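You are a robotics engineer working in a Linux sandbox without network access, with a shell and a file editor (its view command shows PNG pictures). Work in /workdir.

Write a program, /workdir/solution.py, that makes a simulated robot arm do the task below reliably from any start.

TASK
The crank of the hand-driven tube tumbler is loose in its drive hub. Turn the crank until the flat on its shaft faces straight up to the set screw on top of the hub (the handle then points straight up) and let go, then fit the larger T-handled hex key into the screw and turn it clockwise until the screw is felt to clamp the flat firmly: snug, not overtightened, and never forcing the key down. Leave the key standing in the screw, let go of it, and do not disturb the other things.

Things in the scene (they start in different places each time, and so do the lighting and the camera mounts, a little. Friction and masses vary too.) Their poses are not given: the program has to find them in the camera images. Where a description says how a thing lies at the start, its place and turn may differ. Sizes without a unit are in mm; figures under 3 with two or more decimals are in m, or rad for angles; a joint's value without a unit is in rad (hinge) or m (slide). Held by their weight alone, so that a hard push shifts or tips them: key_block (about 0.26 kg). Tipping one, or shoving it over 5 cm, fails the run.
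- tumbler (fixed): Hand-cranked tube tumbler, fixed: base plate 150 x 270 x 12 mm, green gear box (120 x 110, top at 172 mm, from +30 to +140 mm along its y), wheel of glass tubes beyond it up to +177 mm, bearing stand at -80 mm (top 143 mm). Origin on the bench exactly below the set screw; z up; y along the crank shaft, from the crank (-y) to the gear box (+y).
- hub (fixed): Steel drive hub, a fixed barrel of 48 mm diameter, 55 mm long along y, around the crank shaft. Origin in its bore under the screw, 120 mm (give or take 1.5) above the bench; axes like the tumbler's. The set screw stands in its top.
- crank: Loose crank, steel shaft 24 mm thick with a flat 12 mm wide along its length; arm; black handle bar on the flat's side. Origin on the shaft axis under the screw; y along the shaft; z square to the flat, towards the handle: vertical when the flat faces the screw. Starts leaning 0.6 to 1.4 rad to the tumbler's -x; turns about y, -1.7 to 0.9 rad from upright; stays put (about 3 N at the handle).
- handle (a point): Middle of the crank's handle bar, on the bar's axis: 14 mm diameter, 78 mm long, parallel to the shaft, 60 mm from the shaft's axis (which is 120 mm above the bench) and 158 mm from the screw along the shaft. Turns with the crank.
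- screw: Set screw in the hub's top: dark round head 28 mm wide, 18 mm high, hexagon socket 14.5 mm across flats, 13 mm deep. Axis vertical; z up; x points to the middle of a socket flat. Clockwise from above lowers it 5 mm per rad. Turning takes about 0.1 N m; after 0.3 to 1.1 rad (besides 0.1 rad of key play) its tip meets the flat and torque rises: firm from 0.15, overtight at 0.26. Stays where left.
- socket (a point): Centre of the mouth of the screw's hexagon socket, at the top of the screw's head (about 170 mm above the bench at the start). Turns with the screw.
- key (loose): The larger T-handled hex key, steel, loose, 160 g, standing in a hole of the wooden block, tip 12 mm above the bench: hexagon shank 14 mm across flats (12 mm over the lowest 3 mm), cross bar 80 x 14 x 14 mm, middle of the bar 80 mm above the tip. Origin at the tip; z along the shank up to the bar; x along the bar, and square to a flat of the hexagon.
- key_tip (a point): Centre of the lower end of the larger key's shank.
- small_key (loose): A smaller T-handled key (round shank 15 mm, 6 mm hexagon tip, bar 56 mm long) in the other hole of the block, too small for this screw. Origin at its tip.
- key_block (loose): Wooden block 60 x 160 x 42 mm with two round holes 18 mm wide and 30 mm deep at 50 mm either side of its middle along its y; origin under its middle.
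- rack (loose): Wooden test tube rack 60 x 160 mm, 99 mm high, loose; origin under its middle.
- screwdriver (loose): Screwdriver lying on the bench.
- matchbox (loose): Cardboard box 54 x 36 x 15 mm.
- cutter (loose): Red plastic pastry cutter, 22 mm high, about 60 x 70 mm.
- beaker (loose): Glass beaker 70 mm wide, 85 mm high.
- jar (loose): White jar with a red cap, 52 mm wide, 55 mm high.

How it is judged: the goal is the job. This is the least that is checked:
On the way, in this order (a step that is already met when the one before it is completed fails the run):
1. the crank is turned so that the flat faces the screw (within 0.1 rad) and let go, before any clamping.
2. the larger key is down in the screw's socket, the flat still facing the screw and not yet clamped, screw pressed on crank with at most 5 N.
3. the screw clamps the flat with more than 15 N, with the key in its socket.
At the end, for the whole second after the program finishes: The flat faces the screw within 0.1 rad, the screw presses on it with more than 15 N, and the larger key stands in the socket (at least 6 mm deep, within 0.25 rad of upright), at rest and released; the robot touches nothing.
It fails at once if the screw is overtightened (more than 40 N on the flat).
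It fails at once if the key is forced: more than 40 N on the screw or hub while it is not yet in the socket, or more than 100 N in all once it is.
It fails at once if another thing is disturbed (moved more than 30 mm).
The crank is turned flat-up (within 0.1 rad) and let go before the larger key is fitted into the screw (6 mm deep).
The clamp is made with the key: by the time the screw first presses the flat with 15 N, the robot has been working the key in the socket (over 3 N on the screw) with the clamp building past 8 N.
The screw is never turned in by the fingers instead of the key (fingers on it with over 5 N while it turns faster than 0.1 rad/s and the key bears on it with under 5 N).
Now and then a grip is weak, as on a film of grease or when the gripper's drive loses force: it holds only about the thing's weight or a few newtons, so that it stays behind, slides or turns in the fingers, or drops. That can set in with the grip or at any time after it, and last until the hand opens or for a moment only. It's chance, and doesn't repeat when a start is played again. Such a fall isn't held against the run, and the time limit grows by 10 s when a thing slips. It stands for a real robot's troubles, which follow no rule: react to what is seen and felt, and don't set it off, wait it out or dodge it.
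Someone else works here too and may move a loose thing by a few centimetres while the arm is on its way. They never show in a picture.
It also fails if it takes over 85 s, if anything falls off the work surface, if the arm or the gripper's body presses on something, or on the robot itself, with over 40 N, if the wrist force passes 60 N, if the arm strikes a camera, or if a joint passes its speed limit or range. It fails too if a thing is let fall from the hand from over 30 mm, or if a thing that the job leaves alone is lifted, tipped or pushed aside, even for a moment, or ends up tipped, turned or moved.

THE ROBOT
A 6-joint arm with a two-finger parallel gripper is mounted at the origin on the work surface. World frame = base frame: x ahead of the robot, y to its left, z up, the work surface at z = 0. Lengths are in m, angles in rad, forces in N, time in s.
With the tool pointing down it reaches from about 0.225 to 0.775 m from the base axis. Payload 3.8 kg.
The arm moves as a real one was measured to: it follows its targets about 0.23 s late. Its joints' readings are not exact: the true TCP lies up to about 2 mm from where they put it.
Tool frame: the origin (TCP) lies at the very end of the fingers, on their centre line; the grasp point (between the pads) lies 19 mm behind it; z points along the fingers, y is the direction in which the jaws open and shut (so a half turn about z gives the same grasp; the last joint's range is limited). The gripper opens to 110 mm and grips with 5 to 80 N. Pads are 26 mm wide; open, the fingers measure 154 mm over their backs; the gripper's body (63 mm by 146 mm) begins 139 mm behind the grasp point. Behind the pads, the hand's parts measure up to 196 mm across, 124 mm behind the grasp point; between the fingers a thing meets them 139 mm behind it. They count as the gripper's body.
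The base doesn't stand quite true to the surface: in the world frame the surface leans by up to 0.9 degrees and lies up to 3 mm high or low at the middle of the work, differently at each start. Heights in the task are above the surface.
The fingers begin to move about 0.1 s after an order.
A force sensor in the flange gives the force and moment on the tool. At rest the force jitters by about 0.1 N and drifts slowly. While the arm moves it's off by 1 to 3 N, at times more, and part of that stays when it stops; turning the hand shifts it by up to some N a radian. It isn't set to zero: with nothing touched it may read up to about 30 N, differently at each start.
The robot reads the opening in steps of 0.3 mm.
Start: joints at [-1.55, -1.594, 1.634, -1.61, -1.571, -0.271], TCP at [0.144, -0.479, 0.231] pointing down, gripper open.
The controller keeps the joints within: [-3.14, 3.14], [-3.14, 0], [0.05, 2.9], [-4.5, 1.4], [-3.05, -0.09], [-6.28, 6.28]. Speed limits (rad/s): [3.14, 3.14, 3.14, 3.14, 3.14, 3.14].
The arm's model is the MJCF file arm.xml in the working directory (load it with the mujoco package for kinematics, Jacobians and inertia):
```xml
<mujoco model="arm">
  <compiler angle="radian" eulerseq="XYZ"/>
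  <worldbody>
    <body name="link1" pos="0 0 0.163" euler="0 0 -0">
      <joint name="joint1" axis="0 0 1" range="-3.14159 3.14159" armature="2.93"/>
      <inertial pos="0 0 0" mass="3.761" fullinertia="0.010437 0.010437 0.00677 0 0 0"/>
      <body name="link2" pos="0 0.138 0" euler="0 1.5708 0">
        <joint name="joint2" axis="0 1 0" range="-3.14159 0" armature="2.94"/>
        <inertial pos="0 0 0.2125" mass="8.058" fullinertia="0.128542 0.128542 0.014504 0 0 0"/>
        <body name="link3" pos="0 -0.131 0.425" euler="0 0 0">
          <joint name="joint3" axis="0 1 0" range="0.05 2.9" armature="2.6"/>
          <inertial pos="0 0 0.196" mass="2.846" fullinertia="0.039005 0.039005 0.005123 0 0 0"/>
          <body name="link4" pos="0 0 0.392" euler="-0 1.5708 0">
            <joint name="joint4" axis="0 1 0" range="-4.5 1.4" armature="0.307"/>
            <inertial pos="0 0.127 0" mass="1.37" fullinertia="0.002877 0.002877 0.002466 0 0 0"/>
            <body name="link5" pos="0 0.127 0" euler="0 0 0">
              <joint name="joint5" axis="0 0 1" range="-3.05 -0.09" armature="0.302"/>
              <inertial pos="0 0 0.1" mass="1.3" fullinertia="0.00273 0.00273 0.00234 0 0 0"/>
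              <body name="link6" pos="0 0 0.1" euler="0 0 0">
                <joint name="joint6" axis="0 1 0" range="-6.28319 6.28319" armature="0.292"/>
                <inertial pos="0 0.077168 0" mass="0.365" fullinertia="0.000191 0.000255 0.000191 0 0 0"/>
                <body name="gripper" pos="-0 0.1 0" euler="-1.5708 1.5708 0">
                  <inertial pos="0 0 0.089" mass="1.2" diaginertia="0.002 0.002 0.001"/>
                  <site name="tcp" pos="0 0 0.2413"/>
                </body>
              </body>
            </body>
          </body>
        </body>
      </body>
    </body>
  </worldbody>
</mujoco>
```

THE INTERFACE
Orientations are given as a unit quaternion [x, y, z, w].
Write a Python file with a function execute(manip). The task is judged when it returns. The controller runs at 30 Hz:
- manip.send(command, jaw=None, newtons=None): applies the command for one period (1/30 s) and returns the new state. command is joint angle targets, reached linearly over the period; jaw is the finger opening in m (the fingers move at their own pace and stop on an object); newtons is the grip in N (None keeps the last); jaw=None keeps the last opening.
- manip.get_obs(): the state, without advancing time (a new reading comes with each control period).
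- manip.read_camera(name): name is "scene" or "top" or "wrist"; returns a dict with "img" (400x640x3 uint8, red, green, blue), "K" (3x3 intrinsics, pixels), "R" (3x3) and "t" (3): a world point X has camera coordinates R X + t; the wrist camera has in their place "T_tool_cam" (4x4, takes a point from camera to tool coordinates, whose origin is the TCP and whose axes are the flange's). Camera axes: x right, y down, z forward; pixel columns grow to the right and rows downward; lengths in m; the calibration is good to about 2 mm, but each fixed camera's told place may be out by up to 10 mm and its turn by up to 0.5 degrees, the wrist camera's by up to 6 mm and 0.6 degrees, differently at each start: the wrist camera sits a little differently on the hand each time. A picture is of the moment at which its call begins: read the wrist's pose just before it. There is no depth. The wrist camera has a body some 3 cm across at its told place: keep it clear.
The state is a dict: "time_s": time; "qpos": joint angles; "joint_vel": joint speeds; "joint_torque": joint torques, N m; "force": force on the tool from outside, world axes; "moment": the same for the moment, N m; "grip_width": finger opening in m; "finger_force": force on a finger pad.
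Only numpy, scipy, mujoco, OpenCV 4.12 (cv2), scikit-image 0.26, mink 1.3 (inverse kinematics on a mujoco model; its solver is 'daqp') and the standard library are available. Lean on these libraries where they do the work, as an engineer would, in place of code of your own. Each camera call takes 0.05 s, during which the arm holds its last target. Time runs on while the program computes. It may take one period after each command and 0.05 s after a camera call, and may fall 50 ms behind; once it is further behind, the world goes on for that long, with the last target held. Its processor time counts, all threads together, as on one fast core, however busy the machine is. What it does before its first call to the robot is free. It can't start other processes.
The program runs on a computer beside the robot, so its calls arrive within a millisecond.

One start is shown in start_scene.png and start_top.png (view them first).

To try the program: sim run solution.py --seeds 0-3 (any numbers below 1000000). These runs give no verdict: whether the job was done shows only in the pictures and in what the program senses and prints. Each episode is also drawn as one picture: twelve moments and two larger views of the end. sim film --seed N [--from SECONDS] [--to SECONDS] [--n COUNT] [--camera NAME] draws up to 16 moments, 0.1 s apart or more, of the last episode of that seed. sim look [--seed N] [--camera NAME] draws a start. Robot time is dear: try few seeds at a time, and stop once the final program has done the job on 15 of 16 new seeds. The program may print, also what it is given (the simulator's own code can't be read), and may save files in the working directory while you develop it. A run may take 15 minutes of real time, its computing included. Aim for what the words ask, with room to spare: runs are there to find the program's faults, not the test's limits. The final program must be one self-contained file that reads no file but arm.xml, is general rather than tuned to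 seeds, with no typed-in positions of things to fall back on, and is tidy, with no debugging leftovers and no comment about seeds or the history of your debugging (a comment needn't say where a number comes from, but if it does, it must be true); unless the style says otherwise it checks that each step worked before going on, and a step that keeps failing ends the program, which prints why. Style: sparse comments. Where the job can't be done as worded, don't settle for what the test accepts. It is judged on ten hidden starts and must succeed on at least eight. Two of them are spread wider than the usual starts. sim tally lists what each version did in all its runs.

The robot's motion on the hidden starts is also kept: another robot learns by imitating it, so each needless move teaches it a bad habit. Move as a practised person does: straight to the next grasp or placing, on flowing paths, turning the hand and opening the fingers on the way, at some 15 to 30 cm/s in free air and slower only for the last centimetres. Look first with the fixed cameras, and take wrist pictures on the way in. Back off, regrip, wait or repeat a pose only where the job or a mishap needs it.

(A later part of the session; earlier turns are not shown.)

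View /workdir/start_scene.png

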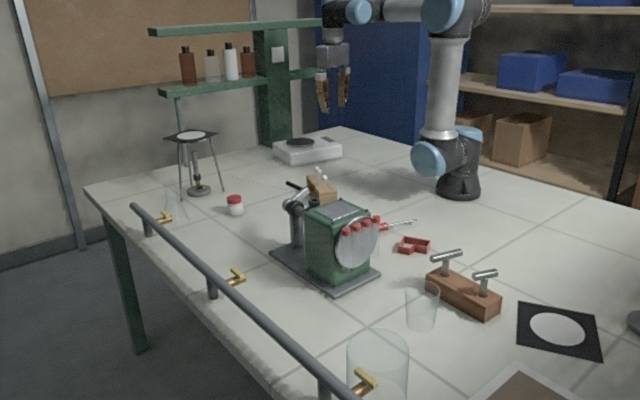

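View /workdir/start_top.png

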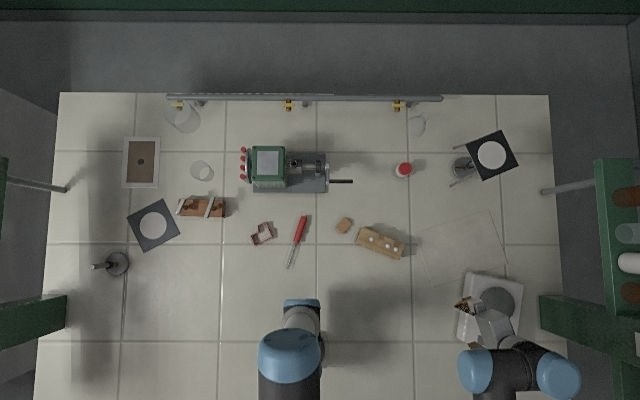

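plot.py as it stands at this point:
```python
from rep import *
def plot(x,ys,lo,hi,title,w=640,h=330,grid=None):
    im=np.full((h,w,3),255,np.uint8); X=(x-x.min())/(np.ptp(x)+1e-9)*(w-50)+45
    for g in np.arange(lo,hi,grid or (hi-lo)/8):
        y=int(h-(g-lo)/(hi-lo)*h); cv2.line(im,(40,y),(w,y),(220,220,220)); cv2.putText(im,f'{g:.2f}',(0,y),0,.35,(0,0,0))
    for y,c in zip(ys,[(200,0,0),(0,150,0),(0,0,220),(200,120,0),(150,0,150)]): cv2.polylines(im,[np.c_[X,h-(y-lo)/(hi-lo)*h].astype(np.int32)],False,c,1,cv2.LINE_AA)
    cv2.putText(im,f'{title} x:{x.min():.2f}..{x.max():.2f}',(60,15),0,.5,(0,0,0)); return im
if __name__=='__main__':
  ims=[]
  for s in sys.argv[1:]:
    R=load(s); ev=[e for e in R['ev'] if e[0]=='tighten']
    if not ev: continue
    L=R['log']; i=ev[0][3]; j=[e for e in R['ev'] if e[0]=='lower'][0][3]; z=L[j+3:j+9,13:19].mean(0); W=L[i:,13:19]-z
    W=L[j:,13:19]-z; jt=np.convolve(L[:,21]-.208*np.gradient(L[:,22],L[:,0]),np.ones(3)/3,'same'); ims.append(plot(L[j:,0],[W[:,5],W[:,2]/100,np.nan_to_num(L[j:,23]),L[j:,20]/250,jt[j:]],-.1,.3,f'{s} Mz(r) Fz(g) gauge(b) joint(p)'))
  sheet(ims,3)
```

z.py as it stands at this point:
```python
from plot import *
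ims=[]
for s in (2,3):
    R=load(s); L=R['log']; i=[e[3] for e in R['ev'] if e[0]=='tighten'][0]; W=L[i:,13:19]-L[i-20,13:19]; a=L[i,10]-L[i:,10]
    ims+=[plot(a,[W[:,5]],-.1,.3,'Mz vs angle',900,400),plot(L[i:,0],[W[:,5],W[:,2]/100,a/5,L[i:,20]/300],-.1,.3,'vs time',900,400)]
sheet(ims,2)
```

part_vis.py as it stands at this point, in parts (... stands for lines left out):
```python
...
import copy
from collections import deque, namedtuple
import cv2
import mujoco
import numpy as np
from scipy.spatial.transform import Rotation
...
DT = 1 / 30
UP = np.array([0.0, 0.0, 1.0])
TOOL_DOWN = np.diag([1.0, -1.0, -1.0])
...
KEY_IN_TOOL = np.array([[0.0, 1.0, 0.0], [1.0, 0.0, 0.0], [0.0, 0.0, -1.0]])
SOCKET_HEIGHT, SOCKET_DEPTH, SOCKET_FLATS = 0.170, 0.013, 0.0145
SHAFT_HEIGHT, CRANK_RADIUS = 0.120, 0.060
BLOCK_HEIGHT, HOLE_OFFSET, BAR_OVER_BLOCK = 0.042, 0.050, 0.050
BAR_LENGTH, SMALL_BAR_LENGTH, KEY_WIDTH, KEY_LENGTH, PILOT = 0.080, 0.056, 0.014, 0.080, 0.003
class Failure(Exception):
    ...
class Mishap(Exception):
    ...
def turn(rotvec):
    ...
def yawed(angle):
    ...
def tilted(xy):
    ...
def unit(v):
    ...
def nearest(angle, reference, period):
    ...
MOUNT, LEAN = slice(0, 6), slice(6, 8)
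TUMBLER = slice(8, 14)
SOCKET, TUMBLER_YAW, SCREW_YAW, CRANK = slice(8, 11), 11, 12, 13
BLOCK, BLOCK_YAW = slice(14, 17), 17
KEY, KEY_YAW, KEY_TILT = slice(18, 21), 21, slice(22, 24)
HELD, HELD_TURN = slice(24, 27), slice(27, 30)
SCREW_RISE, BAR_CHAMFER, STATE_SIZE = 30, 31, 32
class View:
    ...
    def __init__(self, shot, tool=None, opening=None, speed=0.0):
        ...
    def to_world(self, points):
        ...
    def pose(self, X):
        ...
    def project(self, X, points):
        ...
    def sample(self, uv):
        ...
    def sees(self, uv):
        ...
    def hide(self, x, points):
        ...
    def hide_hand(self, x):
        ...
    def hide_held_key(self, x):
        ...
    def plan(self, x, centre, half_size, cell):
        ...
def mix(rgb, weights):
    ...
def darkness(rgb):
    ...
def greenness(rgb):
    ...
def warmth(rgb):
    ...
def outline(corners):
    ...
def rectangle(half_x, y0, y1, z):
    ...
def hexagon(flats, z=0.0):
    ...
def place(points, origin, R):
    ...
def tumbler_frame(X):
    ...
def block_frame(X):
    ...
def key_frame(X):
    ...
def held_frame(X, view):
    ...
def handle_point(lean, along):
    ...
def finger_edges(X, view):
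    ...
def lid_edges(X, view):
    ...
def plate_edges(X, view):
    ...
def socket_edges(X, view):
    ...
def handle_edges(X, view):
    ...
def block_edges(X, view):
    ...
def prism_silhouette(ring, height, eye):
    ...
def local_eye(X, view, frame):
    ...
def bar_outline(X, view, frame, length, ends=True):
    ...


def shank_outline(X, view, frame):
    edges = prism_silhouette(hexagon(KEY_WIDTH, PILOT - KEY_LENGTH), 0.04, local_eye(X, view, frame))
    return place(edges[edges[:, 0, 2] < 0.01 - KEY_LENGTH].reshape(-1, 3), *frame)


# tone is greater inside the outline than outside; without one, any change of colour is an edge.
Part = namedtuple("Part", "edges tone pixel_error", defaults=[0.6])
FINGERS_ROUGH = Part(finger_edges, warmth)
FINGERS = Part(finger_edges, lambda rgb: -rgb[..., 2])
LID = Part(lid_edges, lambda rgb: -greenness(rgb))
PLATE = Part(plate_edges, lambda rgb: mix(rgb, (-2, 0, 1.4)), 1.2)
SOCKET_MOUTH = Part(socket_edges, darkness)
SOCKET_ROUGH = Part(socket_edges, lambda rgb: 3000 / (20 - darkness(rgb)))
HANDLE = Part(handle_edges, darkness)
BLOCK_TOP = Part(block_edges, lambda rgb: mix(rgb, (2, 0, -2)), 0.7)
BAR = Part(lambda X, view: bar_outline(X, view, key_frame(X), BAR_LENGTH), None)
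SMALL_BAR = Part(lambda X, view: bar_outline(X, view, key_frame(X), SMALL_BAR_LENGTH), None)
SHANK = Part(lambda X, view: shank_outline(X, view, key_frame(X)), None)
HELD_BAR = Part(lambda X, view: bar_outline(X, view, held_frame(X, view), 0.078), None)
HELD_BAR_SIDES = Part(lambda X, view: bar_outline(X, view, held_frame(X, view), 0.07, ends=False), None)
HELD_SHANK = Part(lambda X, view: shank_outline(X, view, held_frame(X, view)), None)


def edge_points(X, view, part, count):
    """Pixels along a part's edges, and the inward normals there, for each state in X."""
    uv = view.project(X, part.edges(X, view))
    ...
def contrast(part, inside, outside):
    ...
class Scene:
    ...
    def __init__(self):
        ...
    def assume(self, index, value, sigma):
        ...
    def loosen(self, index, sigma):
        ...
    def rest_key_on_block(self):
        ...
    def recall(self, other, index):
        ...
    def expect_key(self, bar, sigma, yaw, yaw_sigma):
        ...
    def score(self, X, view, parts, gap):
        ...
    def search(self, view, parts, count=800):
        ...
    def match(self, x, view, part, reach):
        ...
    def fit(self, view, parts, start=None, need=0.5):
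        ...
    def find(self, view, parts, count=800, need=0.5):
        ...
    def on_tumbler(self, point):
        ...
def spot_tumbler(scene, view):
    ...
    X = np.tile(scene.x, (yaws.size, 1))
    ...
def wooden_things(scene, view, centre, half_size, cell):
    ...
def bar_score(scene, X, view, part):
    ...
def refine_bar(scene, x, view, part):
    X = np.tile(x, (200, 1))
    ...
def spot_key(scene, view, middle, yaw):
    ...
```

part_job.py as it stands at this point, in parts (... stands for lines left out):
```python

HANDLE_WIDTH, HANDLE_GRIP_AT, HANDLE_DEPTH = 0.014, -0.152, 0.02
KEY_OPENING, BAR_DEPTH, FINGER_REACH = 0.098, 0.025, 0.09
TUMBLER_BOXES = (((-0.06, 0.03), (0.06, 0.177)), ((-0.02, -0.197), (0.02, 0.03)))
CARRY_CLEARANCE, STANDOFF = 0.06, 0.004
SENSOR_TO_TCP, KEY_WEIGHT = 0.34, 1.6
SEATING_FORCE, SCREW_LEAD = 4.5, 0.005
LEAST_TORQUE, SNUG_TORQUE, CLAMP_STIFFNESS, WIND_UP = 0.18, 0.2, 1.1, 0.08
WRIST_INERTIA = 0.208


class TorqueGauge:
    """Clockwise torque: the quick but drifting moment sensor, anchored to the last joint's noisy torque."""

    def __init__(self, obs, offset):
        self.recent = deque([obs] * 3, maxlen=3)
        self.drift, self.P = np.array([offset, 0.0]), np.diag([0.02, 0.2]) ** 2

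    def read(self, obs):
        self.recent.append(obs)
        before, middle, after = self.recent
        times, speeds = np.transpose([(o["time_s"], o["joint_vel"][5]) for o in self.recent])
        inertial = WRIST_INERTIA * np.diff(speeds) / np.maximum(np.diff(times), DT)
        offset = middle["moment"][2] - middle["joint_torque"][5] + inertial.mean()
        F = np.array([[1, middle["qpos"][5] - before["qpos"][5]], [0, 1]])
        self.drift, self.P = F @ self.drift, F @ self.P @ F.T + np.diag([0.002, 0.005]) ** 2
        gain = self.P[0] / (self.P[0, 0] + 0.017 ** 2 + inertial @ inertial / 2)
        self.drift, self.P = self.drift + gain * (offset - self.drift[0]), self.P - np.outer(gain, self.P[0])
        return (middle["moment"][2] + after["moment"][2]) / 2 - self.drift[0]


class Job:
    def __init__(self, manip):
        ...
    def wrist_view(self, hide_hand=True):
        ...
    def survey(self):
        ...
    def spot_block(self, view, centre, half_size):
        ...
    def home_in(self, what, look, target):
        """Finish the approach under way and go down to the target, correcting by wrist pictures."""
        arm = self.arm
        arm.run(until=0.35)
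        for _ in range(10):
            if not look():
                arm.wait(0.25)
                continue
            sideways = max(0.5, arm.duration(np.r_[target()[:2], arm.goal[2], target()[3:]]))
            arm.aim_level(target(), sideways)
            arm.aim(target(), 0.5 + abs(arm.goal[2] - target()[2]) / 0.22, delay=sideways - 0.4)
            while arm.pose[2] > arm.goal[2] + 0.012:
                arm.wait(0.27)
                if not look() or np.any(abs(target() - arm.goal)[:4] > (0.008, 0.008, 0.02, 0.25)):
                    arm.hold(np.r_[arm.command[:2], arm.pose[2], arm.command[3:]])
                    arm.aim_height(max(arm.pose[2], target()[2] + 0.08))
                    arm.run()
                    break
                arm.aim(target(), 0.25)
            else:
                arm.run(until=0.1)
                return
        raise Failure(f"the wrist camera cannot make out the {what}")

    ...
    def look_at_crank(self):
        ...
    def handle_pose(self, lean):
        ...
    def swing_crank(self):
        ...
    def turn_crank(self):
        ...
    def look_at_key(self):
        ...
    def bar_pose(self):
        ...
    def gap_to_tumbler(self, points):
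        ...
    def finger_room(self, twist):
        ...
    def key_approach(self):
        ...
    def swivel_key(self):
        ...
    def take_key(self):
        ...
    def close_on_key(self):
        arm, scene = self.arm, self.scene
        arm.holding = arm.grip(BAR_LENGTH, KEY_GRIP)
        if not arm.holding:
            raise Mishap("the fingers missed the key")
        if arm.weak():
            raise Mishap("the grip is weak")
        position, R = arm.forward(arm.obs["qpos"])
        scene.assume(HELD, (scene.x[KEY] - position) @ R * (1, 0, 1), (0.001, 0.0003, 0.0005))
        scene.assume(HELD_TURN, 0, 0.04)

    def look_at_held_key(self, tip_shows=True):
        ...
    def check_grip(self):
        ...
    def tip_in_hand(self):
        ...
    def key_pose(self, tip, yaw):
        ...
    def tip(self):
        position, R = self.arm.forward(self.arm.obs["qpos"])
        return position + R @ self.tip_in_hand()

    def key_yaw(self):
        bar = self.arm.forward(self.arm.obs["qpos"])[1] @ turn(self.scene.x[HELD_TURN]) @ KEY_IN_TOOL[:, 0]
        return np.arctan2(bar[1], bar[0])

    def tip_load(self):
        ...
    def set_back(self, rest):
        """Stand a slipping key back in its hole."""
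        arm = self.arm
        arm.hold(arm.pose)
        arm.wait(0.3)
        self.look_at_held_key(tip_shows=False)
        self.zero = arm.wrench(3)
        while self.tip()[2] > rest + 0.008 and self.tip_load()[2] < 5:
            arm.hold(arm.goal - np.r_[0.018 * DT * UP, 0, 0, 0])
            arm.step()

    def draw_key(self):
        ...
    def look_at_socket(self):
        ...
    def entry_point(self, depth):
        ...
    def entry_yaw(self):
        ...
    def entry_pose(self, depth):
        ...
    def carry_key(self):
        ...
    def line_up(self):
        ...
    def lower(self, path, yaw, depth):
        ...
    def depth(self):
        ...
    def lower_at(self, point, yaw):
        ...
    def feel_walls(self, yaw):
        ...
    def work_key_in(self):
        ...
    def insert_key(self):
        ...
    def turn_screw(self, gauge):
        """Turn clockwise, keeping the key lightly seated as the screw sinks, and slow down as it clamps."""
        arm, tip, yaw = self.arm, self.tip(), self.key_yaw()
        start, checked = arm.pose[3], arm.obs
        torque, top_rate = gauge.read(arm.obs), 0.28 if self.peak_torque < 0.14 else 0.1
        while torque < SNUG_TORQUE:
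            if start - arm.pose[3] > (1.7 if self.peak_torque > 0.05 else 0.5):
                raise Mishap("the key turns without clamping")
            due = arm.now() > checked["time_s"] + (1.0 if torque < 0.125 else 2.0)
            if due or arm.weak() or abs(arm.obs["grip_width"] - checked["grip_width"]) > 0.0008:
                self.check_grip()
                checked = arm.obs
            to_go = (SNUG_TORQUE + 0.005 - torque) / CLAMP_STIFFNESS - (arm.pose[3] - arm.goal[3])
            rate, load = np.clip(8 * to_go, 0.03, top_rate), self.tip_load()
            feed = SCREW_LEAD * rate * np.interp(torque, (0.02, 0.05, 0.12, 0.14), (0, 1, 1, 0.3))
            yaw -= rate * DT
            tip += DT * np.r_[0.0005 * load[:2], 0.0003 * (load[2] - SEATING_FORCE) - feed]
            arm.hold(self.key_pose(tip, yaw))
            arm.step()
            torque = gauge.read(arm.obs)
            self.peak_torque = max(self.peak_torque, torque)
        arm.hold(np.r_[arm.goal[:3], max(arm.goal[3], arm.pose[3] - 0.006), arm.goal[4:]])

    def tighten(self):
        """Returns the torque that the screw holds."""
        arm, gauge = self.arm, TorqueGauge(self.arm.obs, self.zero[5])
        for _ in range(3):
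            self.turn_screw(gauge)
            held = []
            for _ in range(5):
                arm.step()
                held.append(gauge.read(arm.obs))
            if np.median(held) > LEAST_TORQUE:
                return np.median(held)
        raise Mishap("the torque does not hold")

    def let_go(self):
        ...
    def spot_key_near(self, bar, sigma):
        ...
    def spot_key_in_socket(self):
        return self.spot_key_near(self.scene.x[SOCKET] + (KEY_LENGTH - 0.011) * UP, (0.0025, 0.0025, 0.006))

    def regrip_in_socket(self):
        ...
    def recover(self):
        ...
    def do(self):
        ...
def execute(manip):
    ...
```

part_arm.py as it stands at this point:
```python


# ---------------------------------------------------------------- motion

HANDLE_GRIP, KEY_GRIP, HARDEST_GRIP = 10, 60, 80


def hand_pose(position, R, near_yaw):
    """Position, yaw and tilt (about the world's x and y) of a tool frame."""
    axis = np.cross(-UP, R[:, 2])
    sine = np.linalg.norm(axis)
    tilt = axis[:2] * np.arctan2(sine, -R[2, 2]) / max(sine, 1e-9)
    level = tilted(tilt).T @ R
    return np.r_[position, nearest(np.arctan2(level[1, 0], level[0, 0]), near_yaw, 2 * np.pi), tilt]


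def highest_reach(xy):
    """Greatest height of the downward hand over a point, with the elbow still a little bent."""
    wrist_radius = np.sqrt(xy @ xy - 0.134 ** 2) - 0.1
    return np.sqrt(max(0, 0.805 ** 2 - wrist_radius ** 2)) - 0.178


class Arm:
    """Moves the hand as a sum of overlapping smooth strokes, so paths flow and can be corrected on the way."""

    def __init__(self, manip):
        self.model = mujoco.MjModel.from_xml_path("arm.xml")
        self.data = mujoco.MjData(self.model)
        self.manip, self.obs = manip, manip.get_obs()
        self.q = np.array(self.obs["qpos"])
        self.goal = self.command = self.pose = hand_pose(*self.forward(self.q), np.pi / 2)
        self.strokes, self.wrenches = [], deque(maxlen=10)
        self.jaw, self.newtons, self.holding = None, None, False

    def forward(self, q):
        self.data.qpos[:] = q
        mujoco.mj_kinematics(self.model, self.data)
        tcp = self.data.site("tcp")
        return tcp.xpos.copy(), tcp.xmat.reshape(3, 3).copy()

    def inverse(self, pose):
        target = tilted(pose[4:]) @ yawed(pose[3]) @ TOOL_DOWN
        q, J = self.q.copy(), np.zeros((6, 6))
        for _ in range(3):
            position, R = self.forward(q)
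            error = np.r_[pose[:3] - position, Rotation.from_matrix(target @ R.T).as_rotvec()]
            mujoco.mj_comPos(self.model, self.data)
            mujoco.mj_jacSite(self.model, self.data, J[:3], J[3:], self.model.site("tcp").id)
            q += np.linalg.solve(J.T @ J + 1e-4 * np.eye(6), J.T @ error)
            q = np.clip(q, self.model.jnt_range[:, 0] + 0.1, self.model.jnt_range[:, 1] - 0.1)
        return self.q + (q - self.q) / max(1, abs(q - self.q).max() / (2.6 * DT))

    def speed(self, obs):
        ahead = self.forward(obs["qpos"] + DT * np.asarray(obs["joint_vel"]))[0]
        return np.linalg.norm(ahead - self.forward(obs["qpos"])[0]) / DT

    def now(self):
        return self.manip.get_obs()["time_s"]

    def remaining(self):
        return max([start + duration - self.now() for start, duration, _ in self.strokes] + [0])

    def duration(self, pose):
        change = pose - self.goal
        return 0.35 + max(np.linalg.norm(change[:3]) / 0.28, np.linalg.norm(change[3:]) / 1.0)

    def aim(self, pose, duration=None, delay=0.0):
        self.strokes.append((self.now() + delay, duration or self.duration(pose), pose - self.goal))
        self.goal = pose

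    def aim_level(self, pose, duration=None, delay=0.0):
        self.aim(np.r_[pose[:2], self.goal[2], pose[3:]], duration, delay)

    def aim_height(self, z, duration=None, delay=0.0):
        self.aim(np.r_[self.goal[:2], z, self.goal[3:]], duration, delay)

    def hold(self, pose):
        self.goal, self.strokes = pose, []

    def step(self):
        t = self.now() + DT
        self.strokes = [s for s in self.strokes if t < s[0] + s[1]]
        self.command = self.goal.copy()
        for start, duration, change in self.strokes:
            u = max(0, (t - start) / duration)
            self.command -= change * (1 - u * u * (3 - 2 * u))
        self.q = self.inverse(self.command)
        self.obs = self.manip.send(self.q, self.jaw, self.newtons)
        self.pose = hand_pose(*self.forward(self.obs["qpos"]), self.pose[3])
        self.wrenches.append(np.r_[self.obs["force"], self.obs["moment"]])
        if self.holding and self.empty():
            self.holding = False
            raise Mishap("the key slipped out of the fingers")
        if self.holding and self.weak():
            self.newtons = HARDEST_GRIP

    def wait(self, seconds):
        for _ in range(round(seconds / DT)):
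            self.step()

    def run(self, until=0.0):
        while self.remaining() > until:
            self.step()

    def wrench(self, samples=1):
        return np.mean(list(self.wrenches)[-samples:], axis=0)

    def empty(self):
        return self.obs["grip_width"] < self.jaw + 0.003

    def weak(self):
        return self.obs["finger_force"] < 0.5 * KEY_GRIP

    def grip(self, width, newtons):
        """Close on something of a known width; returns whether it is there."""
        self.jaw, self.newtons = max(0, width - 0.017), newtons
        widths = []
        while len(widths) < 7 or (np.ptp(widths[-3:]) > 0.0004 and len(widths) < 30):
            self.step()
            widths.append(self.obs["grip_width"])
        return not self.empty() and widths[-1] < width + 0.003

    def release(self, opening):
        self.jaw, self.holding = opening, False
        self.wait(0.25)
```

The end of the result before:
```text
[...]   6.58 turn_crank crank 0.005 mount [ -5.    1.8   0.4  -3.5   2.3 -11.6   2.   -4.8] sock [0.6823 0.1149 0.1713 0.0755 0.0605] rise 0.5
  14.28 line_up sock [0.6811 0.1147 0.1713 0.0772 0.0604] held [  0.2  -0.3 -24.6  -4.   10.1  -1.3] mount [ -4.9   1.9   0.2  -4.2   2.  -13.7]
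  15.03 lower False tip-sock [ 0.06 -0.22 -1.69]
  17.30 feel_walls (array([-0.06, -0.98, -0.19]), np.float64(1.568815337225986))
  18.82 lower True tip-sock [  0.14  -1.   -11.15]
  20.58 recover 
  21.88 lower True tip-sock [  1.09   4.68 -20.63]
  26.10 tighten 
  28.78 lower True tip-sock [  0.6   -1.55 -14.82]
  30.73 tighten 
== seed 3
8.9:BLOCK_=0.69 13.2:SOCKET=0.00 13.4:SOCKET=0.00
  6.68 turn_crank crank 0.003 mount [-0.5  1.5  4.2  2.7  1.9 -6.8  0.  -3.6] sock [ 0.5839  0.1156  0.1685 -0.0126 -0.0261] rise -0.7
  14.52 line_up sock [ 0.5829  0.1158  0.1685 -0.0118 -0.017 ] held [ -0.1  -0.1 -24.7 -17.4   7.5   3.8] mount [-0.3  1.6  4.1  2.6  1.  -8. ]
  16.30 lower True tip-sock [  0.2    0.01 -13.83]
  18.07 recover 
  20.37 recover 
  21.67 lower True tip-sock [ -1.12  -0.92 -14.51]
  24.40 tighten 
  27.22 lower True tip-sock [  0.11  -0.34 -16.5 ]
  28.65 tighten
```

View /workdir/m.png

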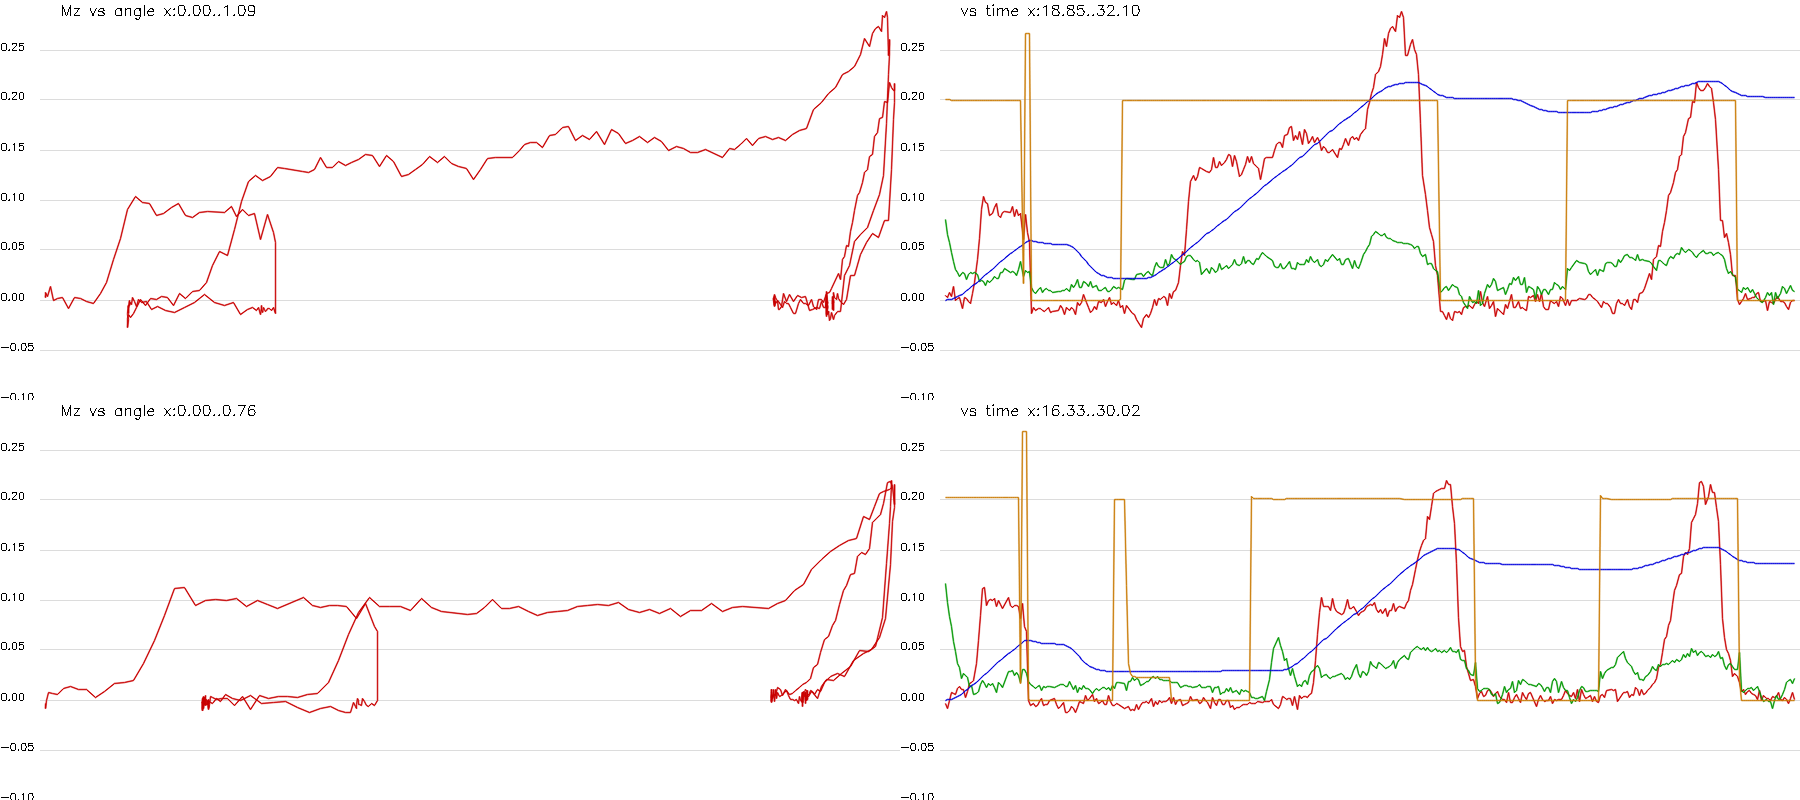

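```bash
cd /workdir; export OMP_NUM_THREADS=1; python - <<'E'
def rep(a,b):
    global s
    assert a in s,a
    s=s.replace(a,b)
s=open('part_vis.py').read()
rep("HELD_BAR_SIDES = Part(lambda X, view: bar_outline(X, view, held_frame(X, view), 0.07, ends=False), None)","HELD_BAR_SIDES = Part(held_bar_sides, None)")
rep('''# tone is greater''','''def held_bar_sides(X, view):
    """These say too little about the key's tilt to be allowed to change it."""
    X = X.copy()
    X[:, HELD_TURN][:, :2] = X[0, HELD_TURN][:2]
    return bar_outline(X, view, held_frame(X, view), 0.07, ends=False)


# tone is greater''')
open('part_vis.py','w').write(s)
s=open('part_job.py').read()
rep('''    def __init__(self, obs, offset):
        self.recent = deque([obs] * 3, maxlen=3)
        self.drift, self.P = np.array([offset, 0.0])''','''    def __init__(self, obs, axis, zero):
        self.recent, self.axis = deque([obs] * 3, maxlen=3), axis
        self.drift, self.P = np.array([zero[3:] @ axis, 0.0])''')
rep('middle["moment"][2] - middle','self.axis @ middle["moment"] - middle')
rep('(middle["moment"][2] + after["moment"][2]) / 2','self.axis @ (middle["moment"] + after["moment"]) / 2')
rep("arm, gauge = self.arm, TorqueGauge(self.arm.obs, self.zero[5])",'arm = self.arm\n        gauge = TorqueGauge(arm.obs, -arm.tool[1][:, 2], self.zero)')
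s=s.replace('self.arm.forward(self.arm.obs["qpos"])','self.arm.tool').replace('arm.forward(arm.obs["qpos"])','arm.tool')
rep('''        position, R = self.arm.tool
        x, y, z = R @''','''        x, y, z = self.arm.tool[1] @''')
rep('''        return self.spot_key_near(self.scene.x[SOCKET] + (KEY_LENGTH - 0.011) * UP, (0.0025, 0.0025, 0.006))''',
'''        depth, doubt = (SOCKET_DEPTH + 0.003, 0.0025) if self.peak_torque > ENGAGED_TORQUE else (0.008, 0.005)
        return self.spot_key_near(self.scene.x[SOCKET] + (KEY_LENGTH - depth) * UP, (0.0025, 0.0025, doubt))''')
rep("self.peak_torque > 0.05 else","self.peak_torque > ENGAGED_TORQUE else")
rep("LEAST_TORQUE, SNUG_TORQUE, CLAMP_STIFFNESS, WIND_UP = 0.18, 0.2, 1.1, 0.08","ENGAGED_TORQUE, LEAST_TORQUE, SNUG_TORQUE = 0.06, 0.18, 0.2\nCLAMP_STIFFNESS, WIND_UP = 1.1, 0.08")
open('part_job.py','w').write(s)
s=open('part_arm.py').read()
rep("        self.goal = self.command = self.pose = hand_pose(*self.forward(self.q), np.pi / 2)","        self.tool = self.forward(self.q)\n        self.goal = self.command = self.pose = hand_pose(*self.tool, np.pi / 2)")
rep('''        self.pose = hand_pose(*self.forward(self.obs["qpos"]), self.pose[3])''','''        self.tool = self.forward(self.obs["qpos"])
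        self.pose = hand_pose(*self.tool, self.pose[3])''')
open('part_arm.py','w').write(s)
E
sed -n 1,235p part_job.py; cat > z.py <<'E'
from plot import *
ims=[]
for s in (17,12,10):
    L=load(s)['log']; L=L[L[:,0]<16]; v=np.linalg.norm(np.gradient(L[:,7:10],L[:,0],axis=0),axis=1); ims.append(plot(L[:,0],[v,L[:,9],L[:,19],np.r_[0,np.diff(L[:,0])]],0,.48,'speed z width dt',1500,330))
sheet(ims,1)
E
python z.py
```

View /workdir/m.png

```text


# ---------------------------------------------------------------- the job

HANDLE_WIDTH, HANDLE_GRIP_AT, HANDLE_DEPTH = 0.014, -0.152, 0.02
KEY_OPENING, BAR_DEPTH, FINGER_REACH = 0.098, 0.025, 0.09
TUMBLER_BOXES = (((-0.06, 0.03), (0.06, 0.177)), ((-0.02, -0.197), (0.02, 0.03)))
CARRY_CLEARANCE, STANDOFF = 0.06, 0.004
SENSOR_TO_TCP, KEY_WEIGHT = 0.34, 1.6
SEATING_FORCE, SCREW_LEAD = 4.5, 0.005
ENGAGED_TORQUE, LEAST_TORQUE, SNUG_TORQUE = 0.06, 0.18, 0.2
CLAMP_STIFFNESS, WIND_UP = 1.1, 0.08
WRIST_INERTIA = 0.208


class TorqueGauge:
    """Clockwise torque: the quick but drifting moment sensor, anchored to the last joint's noisy torque."""

    def __init__(self, obs, axis, zero):
        self.recent, self.axis = deque([obs] * 3, maxlen=3), axis
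        self.drift, self.P = np.array([zero[3:] @ axis, 0.0]), np.diag([0.02, 0.2]) ** 2

    def read(self, obs):
        self.recent.append(obs)
        before, middle, after = self.recent
        times, speeds = np.transpose([(o["time_s"], o["joint_vel"][5]) for o in self.recent])
        inertial = WRIST_INERTIA * np.diff(speeds) / np.maximum(np.diff(times), DT)
        offset = self.axis @ middle["moment"] - middle["joint_torque"][5] + inertial.mean()
        F = np.array([[1, middle["qpos"][5] - before["qpos"][5]], [0, 1]])
        self.drift, self.P = F @ self.drift, F @ self.P @ F.T + np.diag([0.002, 0.005]) ** 2
        gain = self.P[0] / (self.P[0, 0] + 0.017 ** 2 + inertial @ inertial / 2)
        self.drift, self.P = self.drift + gain * (offset - self.drift[0]), self.P - np.outer(gain, self.P[0])
        return self.axis @ (middle["moment"] + after["moment"]) / 2 - self.drift[0]


class Job:
    def __init__(self, manip):
        self.scene = Scene()
        self.manip, self.arm = manip, Arm(manip)
        self.key_tracked = self.cramped = self.key_at_screw = False
        self.eye = self.last_sure = self.zero = None
        self.peak_torque = 0.0

    def wrist_view(self, hide_hand=True):
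        obs = self.manip.get_obs()
        shot = self.manip.read_camera("wrist")
        view = View(shot, self.arm.forward(obs["qpos"]), obs["grip_width"], self.arm.speed(obs))
        if hide_hand:
            view.hide_hand(self.scene.x)
        return view

    def survey(self):
        scene = self.scene
        top = View(self.manip.read_camera("top"))
        spot_tumbler(scene, top)
        view = self.wrist_view(hide_hand=False)
        scene.fit(view, [FINGERS], scene.search(view, [FINGERS_ROUGH, FINGERS]))
        self.eye = np.asarray(view.shot["T_tool_cam"])[:3, 3] + scene.x[MOUNT][:3]
        self.last_sure = copy.deepcopy(scene)
        if not self.spot_block(top, np.array([0.48, 0, BLOCK_HEIGHT]), (0.36, 0.62)):
            raise Failure("the key block is not in the top camera's picture")

    def spot_block(self, view, centre, half_size):
        trial = copy.deepcopy(self.scene)
        things = wooden_things(trial, view, centre, half_size, 0.006)
        if not things or not spot_key(trial, view, *things[0]):
            return False
        self.scene.x, self.scene.P = trial.x, trial.P
        return True

    def home_in(self, what, look, target):
        """Finish the approach under way and go down to the target, correcting by wrist pictures."""
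        arm = self.arm
        arm.run(until=0.35)
        for _ in range(10):
            if not look():
                arm.wait(0.25)
                continue
            sideways = max(0.5, arm.duration(np.r_[target()[:2], arm.goal[2], target()[3:]]))
            arm.aim_level(target(), sideways)
            arm.aim(target(), 0.5 + abs(arm.goal[2] - target()[2]) / 0.22, delay=sideways - 0.4)
            while arm.pose[2] > arm.goal[2] + 0.012:
                arm.wait(0.27)
                if not look() or np.any(abs(target() - arm.goal)[:4] > (0.008, 0.008, 0.02, 0.25)):
                    arm.hold(np.r_[arm.command[:2], arm.pose[2], arm.command[3:]])
                    arm.aim_height(max(arm.pose[2], target()[2] + 0.08))
                    arm.run()
                    break
                arm.aim(target(), 0.25)
            else:
                arm.run(until=0.1)
                return
        raise Failure(f"the wrist camera cannot make out the {what}")

    # The crank

    def look_at_crank(self):
        scene = self.scene
        scene.loosen(SOCKET, 0.0002)
        tracking = np.diag(scene.P)[SOCKET].max() < 0.004 ** 2
        seen = scene.find(self.wrist_view(), [HANDLE, PLATE, SOCKET_MOUTH, LID], 200 if tracking else 1500, need=0.62)
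        if not seen:
            scene.recall(self.last_sure, TUMBLER)
        elif self.arm.pose[2] < scene.x[SOCKET][2] + 0.08:
            self.arm.jaw = 0.05
        return seen

    def handle_pose(self, lean):
        grasp = self.scene.on_tumbler(handle_point(lean, HANDLE_GRIP_AT)) - HANDLE_DEPTH * UP
        return np.r_[grasp, self.scene.x[TUMBLER_YAW] + np.pi / 2, 0, 0]

    def swing_crank(self):
        """Carry the handle along its arc, yielding to any pull along the crank's arm."""
        arm, start = self.arm, self.scene.x[CRANK]
        zero, give = arm.wrench(10), 0.0
        u = np.r_[np.linspace(0, 1, round((0.5 + 0.8 * abs(start)) / DT)), np.ones(8)]
        leans = start - (start + 0.015 * np.sign(start)) * u * u * (3 - 2 * u)
        for lean, rate in zip(leans, np.gradient(leans, DT)):
            outward = yawed(self.scene.x[TUMBLER_YAW]) @ (-np.sin(lean), 0, np.cos(lean))
            force = (arm.wrench() - zero)[:3]
            if np.linalg.norm(force) > 35:
                arm.hold(arm.pose)
                return
            give += 0.0003 * DT * force @ outward
            # The lagging hand cuts inside the arc, and the handle rolls along the pad that pushes it.
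            offset = (give + 0.01 * CRANK_RADIUS * rate ** 2) * outward + 0.005 * abs(start - lean) * UP
            arm.hold(self.handle_pose(lean) + np.r_[offset, 0, 0, 0])
            arm.step()

    def turn_crank(self):
        arm, scene = self.arm, self.scene
        over = self.handle_pose(scene.x[CRANK])
        arm.aim_level(over)
        arm.aim_height(np.clip(highest_reach(over[:2]), 0.22, 0.305), 0.7 * arm.remaining())
        for _ in range(4):
            self.home_in("crank", self.look_at_crank, lambda: self.handle_pose(scene.x[CRANK]))
            lean = scene.x[CRANK]
            if arm.grip(HANDLE_WIDTH, HANDLE_GRIP):
                self.swing_crank()
            arm.release(KEY_OPENING)
            arm.aim_height(scene.x[SOCKET][2] + 0.07, 0.6)
            arm.wait(0.3)
            view = self.wrist_view()
            scene.assume(CRANK, lean / 3, 0.1 + abs(lean) / 2)
            if scene.find(view, [HANDLE]) and abs(scene.x[CRANK]) < 0.045:
                self.last_sure = copy.deepcopy(scene)
                return
            self.last_sure.assume(CRANK, lean / 3, 0.1 + abs(lean) / 2)
            print(f"The crank leans {scene.x[CRANK]:.2f} rad; turning it again.")
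        raise Failure("the crank would not turn upright")

    # Taking the key

    def look_at_key(self):
        scene, view = self.scene, self.wrist_view()
        if self.key_tracked:
            scene.loosen(KEY, 0.0004)
            scene.loosen(KEY_YAW, 0.02)
            self.key_tracked = scene.find(view, [BAR], 400, need=0.65)
        if not self.key_tracked and self.arm.pose[2] > 0.13:
            self.key_tracked = self.spot_block(view, np.r_[scene.x[BLOCK][:2], BLOCK_HEIGHT], (0.17, 0.17))
        scene.loosen(BLOCK, 0.0004)
        if self.key_tracked and scene.find(view, [BLOCK_TOP], 300, need=0.45):
            scene.rest_key_on_block()
        return self.key_tracked

    def bar_pose(self):
        x = self.scene.x
        return np.r_[x[KEY] - BAR_DEPTH * UP, nearest(x[KEY_YAW] + np.pi / 2, self.arm.goal[3], np.pi), 0, 0]

    def gap_to_tumbler(self, points):
        x = self.scene.x
        local = ((points - x[SOCKET]) @ yawed(x[TUMBLER_YAW]))[..., :2]
        return min(np.linalg.norm(local - np.clip(local, *box), axis=-1).min() for box in TUMBLER_BOXES)

    def finger_room(self, twist):
        """Gap between the tumbler and the open fingers, were the key turned by so much."""
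        x = self.scene.x
        fingers = np.array([(a, b, 0) for a in np.linspace(-1, 1, 13) * FINGER_REACH for b in (-0.014, 0.014)])
        return self.gap_to_tumbler(x[KEY] + fingers @ yawed(x[KEY_YAW] + twist).T)

    def key_approach(self):
        """The grasp by the bar's ends or, if the tumbler is in its way, the one across the bar."""
        arm, x = self.arm, self.scene.x
        self.cramped = self.finger_room(0) < (0.011 if self.cramped else 0.005)
        if arm.pose[2] > 0.13:
            arm.jaw = 0.045 if self.cramped and arm.pose[2] < 0.2 else KEY_OPENING
        if not self.cramped:
            return self.bar_pose()
        return np.r_[x[KEY] - 0.006 * UP, nearest(x[KEY_YAW], arm.goal[3], np.pi), 0, 0]

    def swivel_key(self):
        """Turn the key in its hole until there is room for the fingers at the ends of its bar."""
        arm, scene = self.arm, self.scene
        twist = max(np.arange(-1.6, 1.61, 0.05), key=lambda a: min(self.finger_room(a), 0.02) - 0.001 * abs(a))
        if arm.grip(KEY_WIDTH, HANDLE_GRIP):
            arm.aim(arm.goal + (0, 0, 0, twist, 0, 0))
            arm.run()
            arm.wait(0.15)
            scene.expect_key(scene.x[KEY].copy(), (0.003, 0.003, 0.001), scene.x[KEY_YAW] + twist, 0.1)
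        arm.release(0.028)
        arm.aim_height(scene.x[SOCKET][2] + 0.02)
        arm.aim_level(self.bar_pose(), delay=0.25)
        arm.run(until=0.8)
        arm.jaw = KEY_OPENING

    def take_key(self):
        self.arm.aim_level(self.key_approach())
        for _ in range(3):
            self.home_in("key", self.look_at_key, self.key_approach)
            if not self.cramped:
                self.close_on_key()
                return
            self.swivel_key()
        raise Failure("the key stands too close to the tumbler to be taken")

    def close_on_key(self):
        arm, scene = self.arm, self.scene
        arm.holding = arm.grip(BAR_LENGTH, KEY_GRIP)
        if not arm.holding:
            raise Mishap("the fingers missed the key")
        if arm.weak():
            raise Mishap("the grip is weak")
        position, R = arm.tool
        scene.assume(HELD, (scene.x[KEY] - position) @ R * (1, 0, 1), (0.001, 0.0003, 0.0005))
        scene.assume(HELD_TURN, 0, 0.04)

    def look_at_held_key(self, tip_shows=True):
        """Update the key's place in the hand. Returns the picture, and whether the bar has slid."""
        scene, view = self.scene, self.wrist_view(hide_hand=False)
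        before = scene.x.copy()
        if not scene.fit(view, [HELD_BAR_SIDES], need=0.45):
            scene.loosen(HELD, (0.003, 0.0005, 0.012))
            scene.loosen(HELD_TURN, (0.05, 0.08, 0.08))
            if not scene.find(view, [HELD_BAR], 1500):
```

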